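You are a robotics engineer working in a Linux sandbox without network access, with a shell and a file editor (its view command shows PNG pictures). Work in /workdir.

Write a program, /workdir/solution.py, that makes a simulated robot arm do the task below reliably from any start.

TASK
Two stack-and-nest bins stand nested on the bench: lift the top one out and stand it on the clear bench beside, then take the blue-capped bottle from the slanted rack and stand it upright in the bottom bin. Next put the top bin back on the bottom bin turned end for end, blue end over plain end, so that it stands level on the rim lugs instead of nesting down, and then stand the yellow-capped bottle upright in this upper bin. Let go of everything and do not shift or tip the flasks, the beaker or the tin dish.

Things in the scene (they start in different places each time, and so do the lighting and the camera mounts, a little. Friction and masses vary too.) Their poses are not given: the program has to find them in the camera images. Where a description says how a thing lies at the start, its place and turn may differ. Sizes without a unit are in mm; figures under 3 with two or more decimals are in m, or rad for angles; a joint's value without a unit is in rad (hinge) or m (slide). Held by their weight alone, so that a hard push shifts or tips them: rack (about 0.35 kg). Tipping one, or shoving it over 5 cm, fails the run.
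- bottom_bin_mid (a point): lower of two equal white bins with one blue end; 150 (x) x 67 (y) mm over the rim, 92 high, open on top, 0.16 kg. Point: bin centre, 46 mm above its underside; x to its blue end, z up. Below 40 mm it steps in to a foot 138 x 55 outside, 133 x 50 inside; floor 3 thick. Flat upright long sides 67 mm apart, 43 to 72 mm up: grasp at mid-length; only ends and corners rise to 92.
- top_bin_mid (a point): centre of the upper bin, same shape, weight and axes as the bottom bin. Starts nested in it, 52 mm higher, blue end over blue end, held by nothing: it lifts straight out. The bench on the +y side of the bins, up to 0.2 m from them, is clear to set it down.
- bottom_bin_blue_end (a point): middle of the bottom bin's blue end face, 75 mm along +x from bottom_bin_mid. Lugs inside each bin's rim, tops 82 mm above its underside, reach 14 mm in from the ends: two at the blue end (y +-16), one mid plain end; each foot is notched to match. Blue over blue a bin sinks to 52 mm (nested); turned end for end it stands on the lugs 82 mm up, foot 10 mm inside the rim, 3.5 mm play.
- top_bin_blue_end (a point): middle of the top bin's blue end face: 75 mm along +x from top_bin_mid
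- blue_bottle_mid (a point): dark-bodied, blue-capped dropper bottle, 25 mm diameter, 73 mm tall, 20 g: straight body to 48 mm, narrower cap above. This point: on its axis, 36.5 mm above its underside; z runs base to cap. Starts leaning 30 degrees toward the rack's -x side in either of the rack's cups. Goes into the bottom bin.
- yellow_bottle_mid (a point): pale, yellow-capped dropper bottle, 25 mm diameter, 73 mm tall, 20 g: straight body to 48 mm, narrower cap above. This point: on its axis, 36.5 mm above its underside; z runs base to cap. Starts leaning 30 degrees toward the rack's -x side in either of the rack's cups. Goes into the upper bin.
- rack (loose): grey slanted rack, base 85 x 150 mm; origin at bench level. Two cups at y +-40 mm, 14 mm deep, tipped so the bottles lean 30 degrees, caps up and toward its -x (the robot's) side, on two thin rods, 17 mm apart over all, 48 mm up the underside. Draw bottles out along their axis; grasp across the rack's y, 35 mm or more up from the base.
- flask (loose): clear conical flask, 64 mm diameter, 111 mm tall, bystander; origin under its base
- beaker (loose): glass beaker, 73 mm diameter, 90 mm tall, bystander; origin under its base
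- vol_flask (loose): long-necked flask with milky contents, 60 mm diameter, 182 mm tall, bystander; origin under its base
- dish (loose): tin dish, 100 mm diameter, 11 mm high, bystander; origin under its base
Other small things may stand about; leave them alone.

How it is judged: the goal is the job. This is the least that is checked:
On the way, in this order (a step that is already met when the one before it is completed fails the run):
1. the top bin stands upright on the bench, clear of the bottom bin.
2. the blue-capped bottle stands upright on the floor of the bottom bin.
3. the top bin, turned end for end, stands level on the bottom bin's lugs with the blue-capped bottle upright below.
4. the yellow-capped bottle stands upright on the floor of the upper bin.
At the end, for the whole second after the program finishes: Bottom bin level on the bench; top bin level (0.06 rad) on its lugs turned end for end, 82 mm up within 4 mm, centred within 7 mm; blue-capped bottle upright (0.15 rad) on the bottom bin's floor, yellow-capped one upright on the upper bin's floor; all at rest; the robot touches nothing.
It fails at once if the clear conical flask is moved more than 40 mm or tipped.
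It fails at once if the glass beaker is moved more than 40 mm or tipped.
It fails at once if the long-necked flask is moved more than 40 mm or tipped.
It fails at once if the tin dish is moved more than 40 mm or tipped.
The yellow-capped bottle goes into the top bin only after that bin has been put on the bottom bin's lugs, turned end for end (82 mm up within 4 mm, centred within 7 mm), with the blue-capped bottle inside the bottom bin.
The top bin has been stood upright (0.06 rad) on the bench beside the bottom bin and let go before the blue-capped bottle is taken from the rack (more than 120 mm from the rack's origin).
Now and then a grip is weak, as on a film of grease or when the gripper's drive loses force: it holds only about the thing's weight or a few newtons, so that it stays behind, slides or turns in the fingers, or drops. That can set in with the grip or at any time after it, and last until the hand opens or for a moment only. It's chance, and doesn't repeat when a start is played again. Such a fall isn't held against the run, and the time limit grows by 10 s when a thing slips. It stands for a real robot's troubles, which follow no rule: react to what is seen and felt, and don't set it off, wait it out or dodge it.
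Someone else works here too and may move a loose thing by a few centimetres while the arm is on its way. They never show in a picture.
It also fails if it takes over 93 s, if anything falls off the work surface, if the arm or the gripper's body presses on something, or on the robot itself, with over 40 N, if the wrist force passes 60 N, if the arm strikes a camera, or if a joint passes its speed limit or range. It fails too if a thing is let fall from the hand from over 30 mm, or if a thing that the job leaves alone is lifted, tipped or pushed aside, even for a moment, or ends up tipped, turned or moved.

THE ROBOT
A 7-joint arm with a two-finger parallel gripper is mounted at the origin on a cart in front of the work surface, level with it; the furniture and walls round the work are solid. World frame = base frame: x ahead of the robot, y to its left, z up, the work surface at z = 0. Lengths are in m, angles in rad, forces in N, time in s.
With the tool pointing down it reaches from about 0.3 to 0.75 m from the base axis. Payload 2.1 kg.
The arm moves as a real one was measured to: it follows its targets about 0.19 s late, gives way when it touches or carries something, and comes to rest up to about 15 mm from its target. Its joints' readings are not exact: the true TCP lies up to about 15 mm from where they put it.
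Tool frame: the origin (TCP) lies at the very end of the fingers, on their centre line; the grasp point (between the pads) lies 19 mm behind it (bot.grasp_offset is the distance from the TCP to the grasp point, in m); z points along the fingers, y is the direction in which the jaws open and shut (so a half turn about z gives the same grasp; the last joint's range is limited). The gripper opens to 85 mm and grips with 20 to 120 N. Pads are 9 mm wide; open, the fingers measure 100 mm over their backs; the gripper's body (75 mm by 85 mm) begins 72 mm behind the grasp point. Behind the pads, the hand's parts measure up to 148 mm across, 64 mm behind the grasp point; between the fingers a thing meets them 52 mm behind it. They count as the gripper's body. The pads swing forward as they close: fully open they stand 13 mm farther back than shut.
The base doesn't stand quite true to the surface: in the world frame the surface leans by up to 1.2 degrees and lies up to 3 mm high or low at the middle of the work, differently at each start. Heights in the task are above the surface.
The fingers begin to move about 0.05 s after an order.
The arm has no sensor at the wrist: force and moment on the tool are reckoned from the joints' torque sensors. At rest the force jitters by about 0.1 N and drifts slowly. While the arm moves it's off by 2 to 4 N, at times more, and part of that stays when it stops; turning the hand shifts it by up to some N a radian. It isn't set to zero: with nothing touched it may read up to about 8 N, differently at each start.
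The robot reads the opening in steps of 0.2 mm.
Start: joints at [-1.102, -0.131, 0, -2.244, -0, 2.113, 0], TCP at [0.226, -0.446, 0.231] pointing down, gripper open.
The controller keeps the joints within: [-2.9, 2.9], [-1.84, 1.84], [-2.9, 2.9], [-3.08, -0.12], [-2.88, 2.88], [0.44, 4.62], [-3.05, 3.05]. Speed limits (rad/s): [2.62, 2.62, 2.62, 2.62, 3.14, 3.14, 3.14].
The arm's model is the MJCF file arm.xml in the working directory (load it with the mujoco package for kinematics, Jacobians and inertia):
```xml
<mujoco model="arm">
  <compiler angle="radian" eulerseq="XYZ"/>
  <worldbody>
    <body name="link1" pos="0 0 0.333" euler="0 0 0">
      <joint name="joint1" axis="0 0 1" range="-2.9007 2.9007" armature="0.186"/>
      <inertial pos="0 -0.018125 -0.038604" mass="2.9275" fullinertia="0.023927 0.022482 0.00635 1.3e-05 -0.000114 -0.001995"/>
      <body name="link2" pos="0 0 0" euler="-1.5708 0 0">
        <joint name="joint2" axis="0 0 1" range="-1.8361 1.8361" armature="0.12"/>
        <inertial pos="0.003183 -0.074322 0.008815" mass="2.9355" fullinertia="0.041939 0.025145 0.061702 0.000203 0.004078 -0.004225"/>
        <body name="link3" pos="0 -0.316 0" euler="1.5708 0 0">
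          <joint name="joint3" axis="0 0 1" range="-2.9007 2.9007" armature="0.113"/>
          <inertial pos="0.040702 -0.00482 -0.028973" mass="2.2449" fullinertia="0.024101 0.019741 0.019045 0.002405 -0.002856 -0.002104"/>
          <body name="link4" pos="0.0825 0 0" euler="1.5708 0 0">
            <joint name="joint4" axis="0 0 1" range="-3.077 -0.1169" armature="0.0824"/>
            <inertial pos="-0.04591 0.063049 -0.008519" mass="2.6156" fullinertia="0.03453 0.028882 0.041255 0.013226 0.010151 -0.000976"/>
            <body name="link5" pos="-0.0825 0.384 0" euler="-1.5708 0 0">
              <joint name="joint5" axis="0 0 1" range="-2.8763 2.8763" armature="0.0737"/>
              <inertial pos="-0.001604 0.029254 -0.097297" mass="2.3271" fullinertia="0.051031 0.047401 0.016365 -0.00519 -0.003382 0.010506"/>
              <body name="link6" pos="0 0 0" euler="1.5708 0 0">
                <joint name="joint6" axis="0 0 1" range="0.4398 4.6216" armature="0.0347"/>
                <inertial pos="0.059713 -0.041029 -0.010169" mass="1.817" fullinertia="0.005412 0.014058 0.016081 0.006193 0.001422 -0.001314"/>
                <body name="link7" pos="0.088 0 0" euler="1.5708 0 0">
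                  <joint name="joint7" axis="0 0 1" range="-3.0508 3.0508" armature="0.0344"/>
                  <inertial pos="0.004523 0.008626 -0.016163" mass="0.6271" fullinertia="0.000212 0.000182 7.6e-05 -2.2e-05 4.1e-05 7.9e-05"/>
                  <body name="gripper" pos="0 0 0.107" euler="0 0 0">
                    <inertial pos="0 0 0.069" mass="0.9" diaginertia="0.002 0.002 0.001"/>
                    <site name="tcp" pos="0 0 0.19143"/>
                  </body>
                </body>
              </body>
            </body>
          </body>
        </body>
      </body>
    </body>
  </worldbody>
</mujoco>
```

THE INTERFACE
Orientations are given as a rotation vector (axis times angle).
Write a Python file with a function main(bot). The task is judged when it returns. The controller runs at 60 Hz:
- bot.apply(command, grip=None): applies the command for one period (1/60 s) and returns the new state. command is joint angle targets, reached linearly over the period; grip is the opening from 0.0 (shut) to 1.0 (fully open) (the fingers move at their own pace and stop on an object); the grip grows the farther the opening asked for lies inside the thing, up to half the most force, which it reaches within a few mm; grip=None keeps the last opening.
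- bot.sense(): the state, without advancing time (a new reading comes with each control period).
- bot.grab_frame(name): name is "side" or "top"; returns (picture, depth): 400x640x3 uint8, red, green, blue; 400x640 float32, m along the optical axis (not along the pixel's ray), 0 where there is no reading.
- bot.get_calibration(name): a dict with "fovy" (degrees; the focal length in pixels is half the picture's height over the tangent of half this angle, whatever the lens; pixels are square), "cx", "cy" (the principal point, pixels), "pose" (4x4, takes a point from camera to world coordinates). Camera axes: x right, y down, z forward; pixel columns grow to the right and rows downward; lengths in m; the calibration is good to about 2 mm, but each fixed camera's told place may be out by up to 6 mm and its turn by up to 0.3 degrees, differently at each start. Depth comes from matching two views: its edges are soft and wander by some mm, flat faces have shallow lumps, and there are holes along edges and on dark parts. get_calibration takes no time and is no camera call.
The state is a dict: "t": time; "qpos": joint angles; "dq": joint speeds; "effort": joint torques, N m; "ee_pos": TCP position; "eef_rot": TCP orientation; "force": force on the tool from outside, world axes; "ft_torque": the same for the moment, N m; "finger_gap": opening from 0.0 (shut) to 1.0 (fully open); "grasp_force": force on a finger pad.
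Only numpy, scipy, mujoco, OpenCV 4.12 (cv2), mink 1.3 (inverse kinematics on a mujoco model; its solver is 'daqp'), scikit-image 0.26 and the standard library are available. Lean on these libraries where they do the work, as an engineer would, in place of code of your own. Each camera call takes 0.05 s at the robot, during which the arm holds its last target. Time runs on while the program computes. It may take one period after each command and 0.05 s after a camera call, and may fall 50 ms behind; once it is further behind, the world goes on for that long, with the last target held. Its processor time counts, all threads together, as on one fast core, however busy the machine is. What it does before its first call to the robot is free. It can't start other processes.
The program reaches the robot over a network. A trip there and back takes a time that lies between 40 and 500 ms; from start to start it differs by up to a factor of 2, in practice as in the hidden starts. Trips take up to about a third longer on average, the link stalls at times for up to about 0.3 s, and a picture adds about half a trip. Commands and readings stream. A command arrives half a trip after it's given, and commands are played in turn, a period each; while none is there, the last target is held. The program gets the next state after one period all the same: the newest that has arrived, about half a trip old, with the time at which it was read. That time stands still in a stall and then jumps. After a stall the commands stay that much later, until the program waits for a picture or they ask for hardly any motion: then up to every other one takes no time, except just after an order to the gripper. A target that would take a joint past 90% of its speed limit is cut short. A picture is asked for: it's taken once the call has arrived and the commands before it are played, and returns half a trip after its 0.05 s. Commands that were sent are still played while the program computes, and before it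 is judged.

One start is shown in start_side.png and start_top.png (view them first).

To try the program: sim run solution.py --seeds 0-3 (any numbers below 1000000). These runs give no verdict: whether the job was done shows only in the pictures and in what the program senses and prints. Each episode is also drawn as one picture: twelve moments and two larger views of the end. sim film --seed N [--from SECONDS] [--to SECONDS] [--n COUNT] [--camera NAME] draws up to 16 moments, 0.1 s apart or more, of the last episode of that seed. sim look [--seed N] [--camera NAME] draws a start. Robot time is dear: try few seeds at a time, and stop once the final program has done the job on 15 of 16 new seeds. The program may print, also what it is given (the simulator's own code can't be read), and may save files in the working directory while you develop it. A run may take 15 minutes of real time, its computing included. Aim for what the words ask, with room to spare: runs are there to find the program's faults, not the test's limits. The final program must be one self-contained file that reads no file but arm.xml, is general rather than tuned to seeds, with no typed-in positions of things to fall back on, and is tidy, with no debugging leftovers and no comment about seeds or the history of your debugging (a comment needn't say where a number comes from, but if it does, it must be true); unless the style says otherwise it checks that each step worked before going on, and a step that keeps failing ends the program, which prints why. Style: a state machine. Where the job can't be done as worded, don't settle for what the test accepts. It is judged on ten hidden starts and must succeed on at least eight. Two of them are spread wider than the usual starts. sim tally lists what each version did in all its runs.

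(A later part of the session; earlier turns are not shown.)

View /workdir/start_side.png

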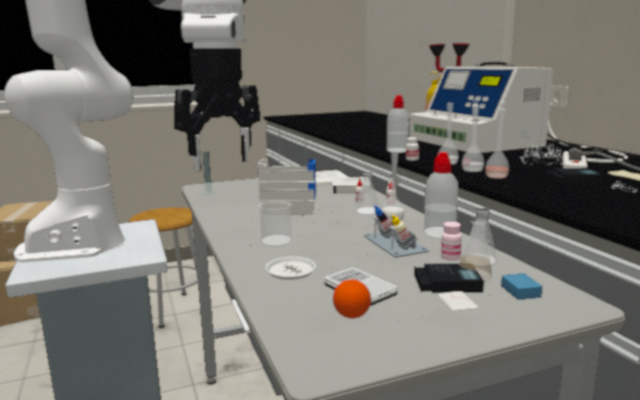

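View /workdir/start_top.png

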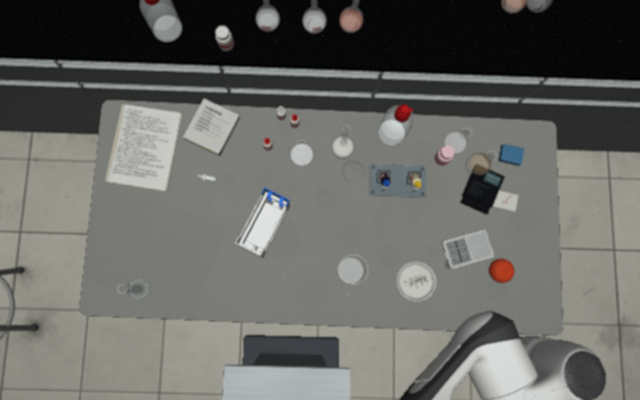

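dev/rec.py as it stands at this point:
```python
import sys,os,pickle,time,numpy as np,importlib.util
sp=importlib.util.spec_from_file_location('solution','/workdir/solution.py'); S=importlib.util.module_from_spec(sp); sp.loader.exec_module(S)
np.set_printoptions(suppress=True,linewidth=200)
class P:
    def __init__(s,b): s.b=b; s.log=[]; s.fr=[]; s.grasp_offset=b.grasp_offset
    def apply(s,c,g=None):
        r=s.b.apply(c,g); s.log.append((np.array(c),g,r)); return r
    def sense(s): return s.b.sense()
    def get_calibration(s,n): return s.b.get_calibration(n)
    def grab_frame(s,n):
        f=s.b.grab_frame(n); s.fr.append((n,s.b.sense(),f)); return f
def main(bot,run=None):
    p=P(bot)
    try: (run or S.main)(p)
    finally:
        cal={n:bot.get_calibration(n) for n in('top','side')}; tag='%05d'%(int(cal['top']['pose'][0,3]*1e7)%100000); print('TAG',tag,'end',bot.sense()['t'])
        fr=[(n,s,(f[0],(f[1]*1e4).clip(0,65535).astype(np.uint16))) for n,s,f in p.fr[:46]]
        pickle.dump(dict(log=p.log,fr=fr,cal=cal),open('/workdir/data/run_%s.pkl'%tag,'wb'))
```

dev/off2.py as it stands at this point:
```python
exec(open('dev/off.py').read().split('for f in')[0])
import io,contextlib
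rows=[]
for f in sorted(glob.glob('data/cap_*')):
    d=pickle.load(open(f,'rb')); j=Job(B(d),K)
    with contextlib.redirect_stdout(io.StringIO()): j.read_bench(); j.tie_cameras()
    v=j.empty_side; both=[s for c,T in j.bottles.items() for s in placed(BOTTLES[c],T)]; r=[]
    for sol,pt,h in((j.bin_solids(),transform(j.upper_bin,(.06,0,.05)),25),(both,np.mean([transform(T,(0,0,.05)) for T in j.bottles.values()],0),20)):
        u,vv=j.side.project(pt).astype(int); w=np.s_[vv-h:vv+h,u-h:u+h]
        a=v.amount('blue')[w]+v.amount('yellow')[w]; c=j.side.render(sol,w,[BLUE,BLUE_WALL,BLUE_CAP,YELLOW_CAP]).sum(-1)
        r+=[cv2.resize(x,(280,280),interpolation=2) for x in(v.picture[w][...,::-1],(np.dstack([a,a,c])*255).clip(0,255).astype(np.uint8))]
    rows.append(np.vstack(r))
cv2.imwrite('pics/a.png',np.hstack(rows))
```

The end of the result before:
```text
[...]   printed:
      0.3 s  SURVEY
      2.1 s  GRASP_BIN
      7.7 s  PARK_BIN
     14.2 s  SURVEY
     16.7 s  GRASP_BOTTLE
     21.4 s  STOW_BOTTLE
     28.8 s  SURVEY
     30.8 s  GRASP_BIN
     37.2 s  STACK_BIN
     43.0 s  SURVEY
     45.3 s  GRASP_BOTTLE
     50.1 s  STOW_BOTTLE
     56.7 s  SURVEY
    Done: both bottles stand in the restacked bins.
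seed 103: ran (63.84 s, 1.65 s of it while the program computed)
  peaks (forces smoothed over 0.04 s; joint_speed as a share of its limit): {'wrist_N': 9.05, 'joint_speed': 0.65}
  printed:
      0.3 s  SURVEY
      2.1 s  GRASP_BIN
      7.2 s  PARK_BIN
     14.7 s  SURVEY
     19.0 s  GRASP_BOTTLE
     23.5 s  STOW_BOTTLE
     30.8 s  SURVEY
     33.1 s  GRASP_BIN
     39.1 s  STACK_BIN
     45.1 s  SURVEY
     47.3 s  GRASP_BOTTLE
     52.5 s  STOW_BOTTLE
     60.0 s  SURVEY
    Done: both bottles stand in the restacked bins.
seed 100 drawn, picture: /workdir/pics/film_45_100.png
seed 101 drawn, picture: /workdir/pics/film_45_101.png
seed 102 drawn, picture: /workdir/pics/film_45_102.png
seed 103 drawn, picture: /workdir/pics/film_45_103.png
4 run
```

```bash
cd /workdir && cat > dev/ends.py <<'EOF'
import sys,glob,cv2,numpy as np,os
o=[]
for s in sys.argv[1:]:
    f=max(glob.glob('pics/film_*_%s.png'%s),key=os.path.getmtime); im=cv2.imread(f)[675:]
    a=cv2.resize(im[70:340,90:520],None,fx=1.3,fy=1.3,interpolation=2); b=cv2.resize(im[150:326,790:1030],None,fx=2,fy=2,interpolation=2)[:351]
    r=np.hstack([a,b]); cv2.putText(r,s,(5,22),0,.8,(0,255,255),2); o.append(r)
o+=[o[0]*0]*(len(o)%2)
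cv2.imwrite('pics/a.png',np.vstack([np.hstack(o[i:i+2]) for i in range(0,len(o),2)]))
EOF
python dev/ends.py 100 101 102 103
```

View /workdir/pics/a.png

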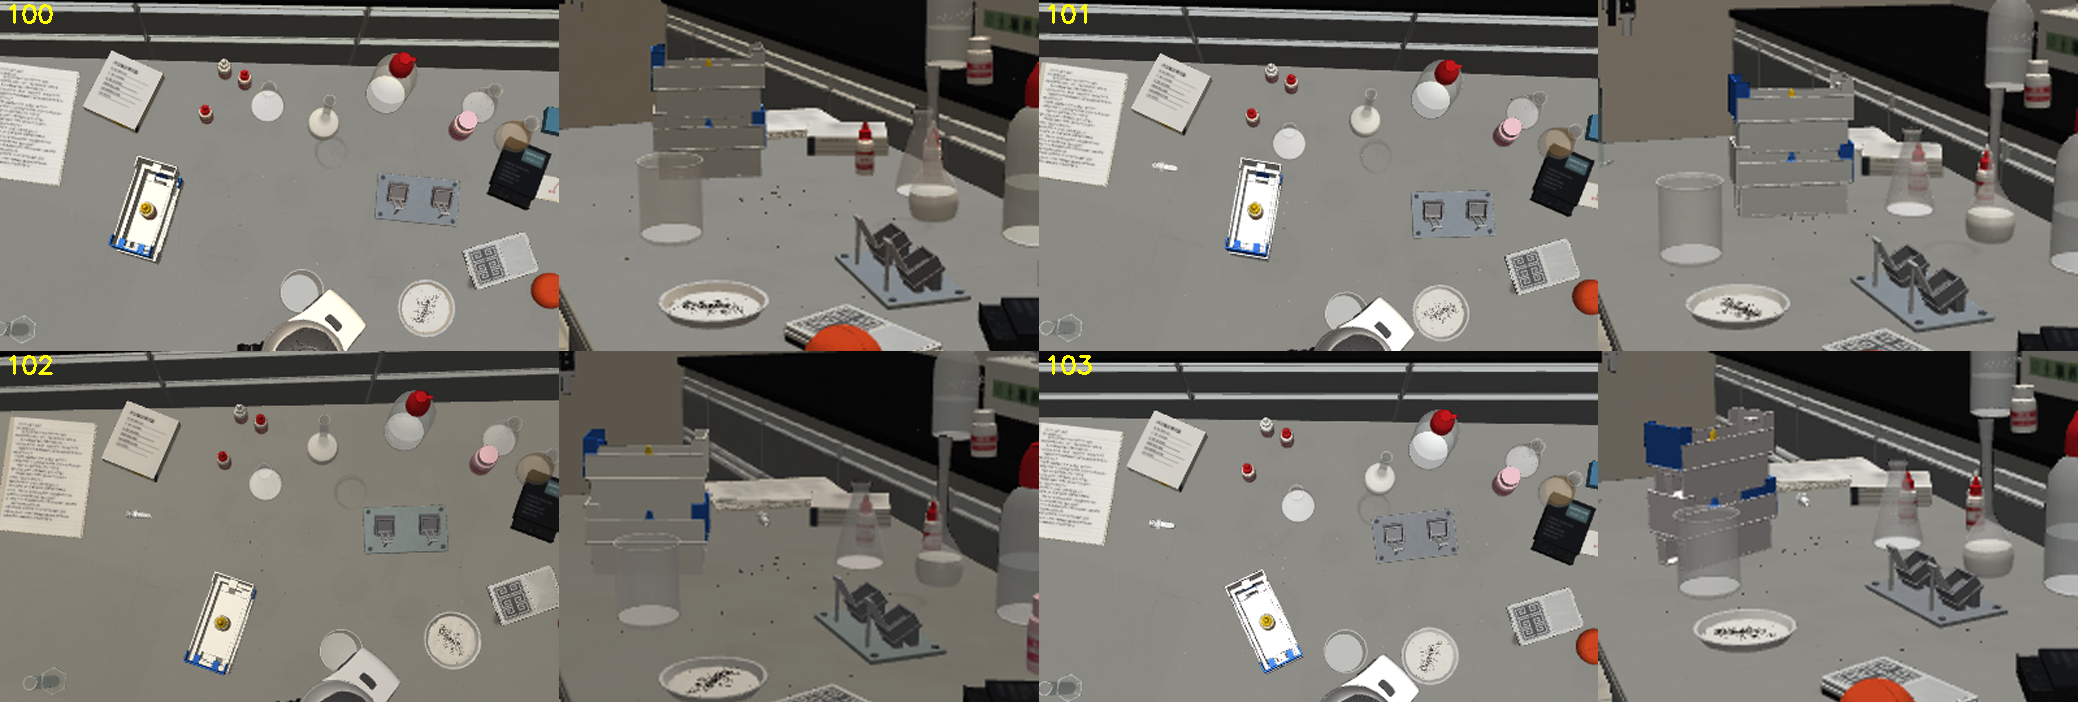

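```bash
cd /workdir && sim run solution.py --seeds 104-107 > out.txt 2>&1; grep -v -e "s  [A-Z_]*$" -e printed -e drawn out.txt; grep -c STOW out.txt; sim run solution.py --seeds 108-111 > out2.txt 2>&1; grep -v -e "s  [A-Z_]*$" -e printed -e drawn out2.txt; grep -c STOW out2.txt; python dev/ends.py 104 105 106 107 108 109 110 111
```

View /workdir/pics/a.png

```text
seed 104: ran (60.08 s, 1.67 s of it while the program computed)
  peaks (forces smoothed over 0.04 s; joint_speed as a share of its limit): {'wrist_N': 6.35, 'joint_speed': 0.68}
    Done: both bottles stand in the restacked bins.
seed 105: ran (46.92 s, 1.66 s of it while the program computed)
  peaks (forces smoothed over 0.04 s; joint_speed as a share of its limit): {'wrist_N': 6.09, 'joint_speed': 0.63}
    Stopped: the yellow bottle has fallen where the hand cannot get at it.
seed 106: ran (61.03 s, 1.57 s of it while the program computed)
  peaks (forces smoothed over 0.04 s; joint_speed as a share of its limit): {'wrist_N': 7.02, 'joint_speed': 0.64}
    Done: both bottles stand in the restacked bins.
seed 107: ran (60.51 s, 1.57 s of it while the program computed)
  peaks (forces smoothed over 0.04 s; joint_speed as a share of its limit): {'wrist_N': 7.07, 'joint_speed': 0.64}
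    Done: both bottles stand in the restacked bins.
4 run
7
seed 108: ran (57.5 s, 1.5 s of it while the program computed)
  peaks (forces smoothed over 0.04 s; joint_speed as a share of its limit): {'wrist_N': 7.34, 'joint_speed': 0.7}
    Done: both bottles stand in the restacked bins.
seed 109: ran (58.29 s, 1.6 s of it while the program computed)
  peaks (forces smoothed over 0.04 s; joint_speed as a share of its limit): {'wrist_N': 6.56, 'joint_speed': 0.69}
    Done: both bottles stand in the restacked bins.
seed 110: ran (58.69 s, 1.67 s of it while the program computed)
  peaks (forces smoothed over 0.04 s; joint_speed as a share of its limit): {'wrist_N': 7.2, 'joint_speed': 0.64}
    Done: both bottles stand in the restacked bins.
seed 111: ran (56.23 s, 1.54 s of it while the program computed)
  peaks (forces smoothed over 0.04 s; joint_speed as a share of its limit): {'wrist_N': 8.35, 'joint_speed': 0.64}
    Done: both bottles stand in the restacked bins.
4 run
8
```

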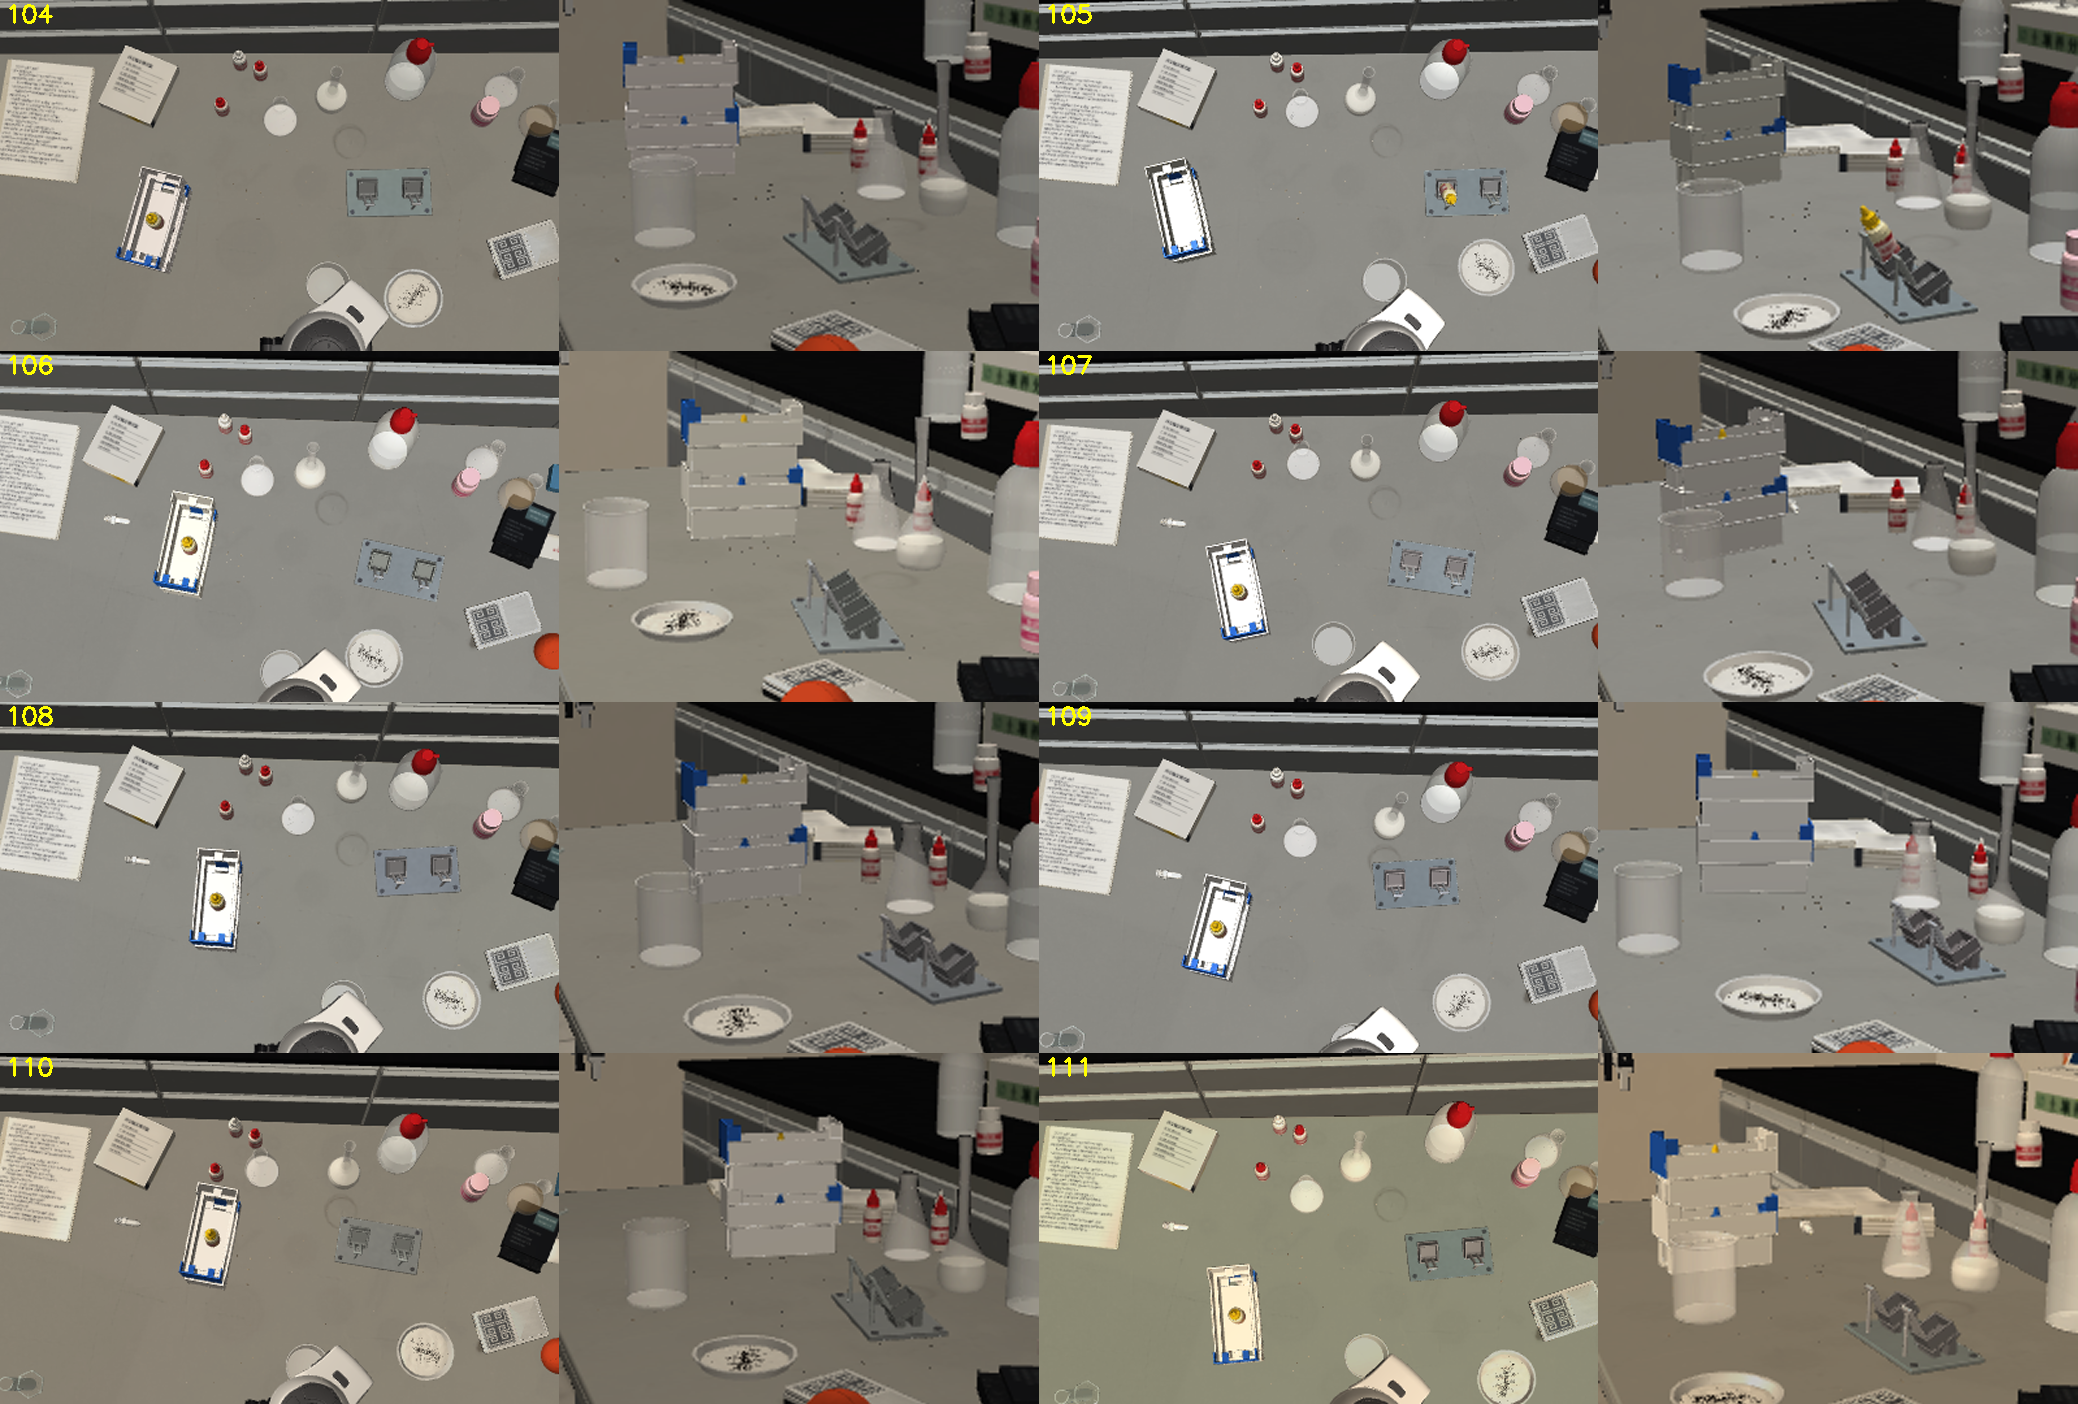

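```bash
cd /workdir && sed -n '/^seed 105/,/^seed 106/p' out.txt; sim run dev/rec.py --seeds 105 > out3.txt 2>&1; tail -8 out3.txt; TAG=$(grep TAG out3.txt | awk '{print $2}'); cat > dev/rk.py <<'EOF'
exec(open('dev/rp.py').read())
old=BenchView.rack
def rack(s,c):
    r=old(s,c); print('   rack',list(c),r and (r[0][:2,3].round(4),round(heading(r[0]),3),round(float(r[2]),2))); return r
BenchView.rack=rack
o=[]
for tag in sys.argv[1:]:
  R=load(tag); F=R['fr']; print(tag)
  j=Job(B(R),Kinematics()); j.read_bins(); j.read_bottles()
  for n,s,f in F[2:]:
    H=j.eye.hand(s['qpos'])
    if n=='top' and (H[2,2]>-.9 or H[0,3]<.35):
        j.view=BenchView(j.top,f,s['qpos'])
        try: j.read_bins(); j.read_bottles()
        except Setback: continue
        print(round(s['t'],1),j.racked,{c:T[:3,2].round(2).tolist() for c,T in j.bottles.items()})
        if len(j.bottles)==1 or len(j.racked)<2:
            p=j.top.project(j.rack[:3,3]).astype(int); o.append(cv2.resize(f[0][p[1]-35:p[1]+35,p[0]-45:p[0]+45,::-1],None,fx=5,fy=5,interpolation=2))
o=o[:9]; o+=[o[0]*0]*(-len(o)%3); cv2.imwrite('pics/a.png',np.vstack([np.hstack(o[i:i+3]) for i in range(0,len(o),3)]))
EOF
python dev/rk.py $TAG
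```

View /workdir/pics/a.png

```text
seed 105: ran (46.92 s, 1.66 s of it while the program computed)
  peaks (forces smoothed over 0.04 s; joint_speed as a share of its limit): {'wrist_N': 6.09, 'joint_speed': 0.63}
  printed:
      0.2 s  SURVEY
      1.9 s  GRASP_BIN
      7.4 s  PARK_BIN
     14.1 s  SURVEY
     17.2 s  GRASP_BOTTLE
     21.9 s  STOW_BOTTLE
     28.9 s  SURVEY
     30.9 s  GRASP_BIN
     37.4 s  STACK_BIN
     43.0 s  SURVEY
     45.2 s  GRASP_BOTTLE
    Stopped: the yellow bottle has fallen where the hand cannot get at it.
seed 106: ran (61.03 s, 1.57 s of it while the program computed)
seed 105 drawn, picture: /workdir/pics/film_49_105.png
seed 106 drawn, picture: /workdir/pics/film_49_106.png
     30.9 s  GRASP_BIN
     37.7 s  STACK_BIN
     43.0 s  SURVEY
     45.2 s  GRASP_BOTTLE
    Stopped: the yellow bottle has fallen where the hand cannot get at it.
    TAG 98914 end 45.6417
seed 105 drawn, picture: /workdir/pics/film_54_105.png
1 run
98914
   rack ['blue', 'yellow'] (array([ 0.5647, -0.2894]), np.float64(0.001), 0.87)
   rack ['blue', 'yellow'] (array([ 0.5646, -0.2894]), np.float64(0.002), 0.87)
1.8 {'blue', 'yellow'} {'blue': [-0.5, -0.0, 0.87], 'yellow': [-0.5, -0.0, 0.87]}
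   rack ['blue', 'yellow'] (array([ 0.5646, -0.2894]), np.float64(0.001), 0.87)
17.1 {'blue', 'yellow'} {'blue': [-0.5, -0.0, 0.87], 'yellow': [-0.5, -0.0, 0.87]}
   rack ['yellow'] (array([ 0.531 , -0.2904]), np.float64(-0.826), 0.18)
30.8 set() {'blue': [0.0, 0.0, 1.0], 'yellow': [0.0, 0.0, 1.0]}
   rack ['yellow'] (array([ 0.5312, -0.2913]), np.float64(-0.816), 0.18)
45.1 set() {'yellow': [0.0, 0.0, 1.0]}
```

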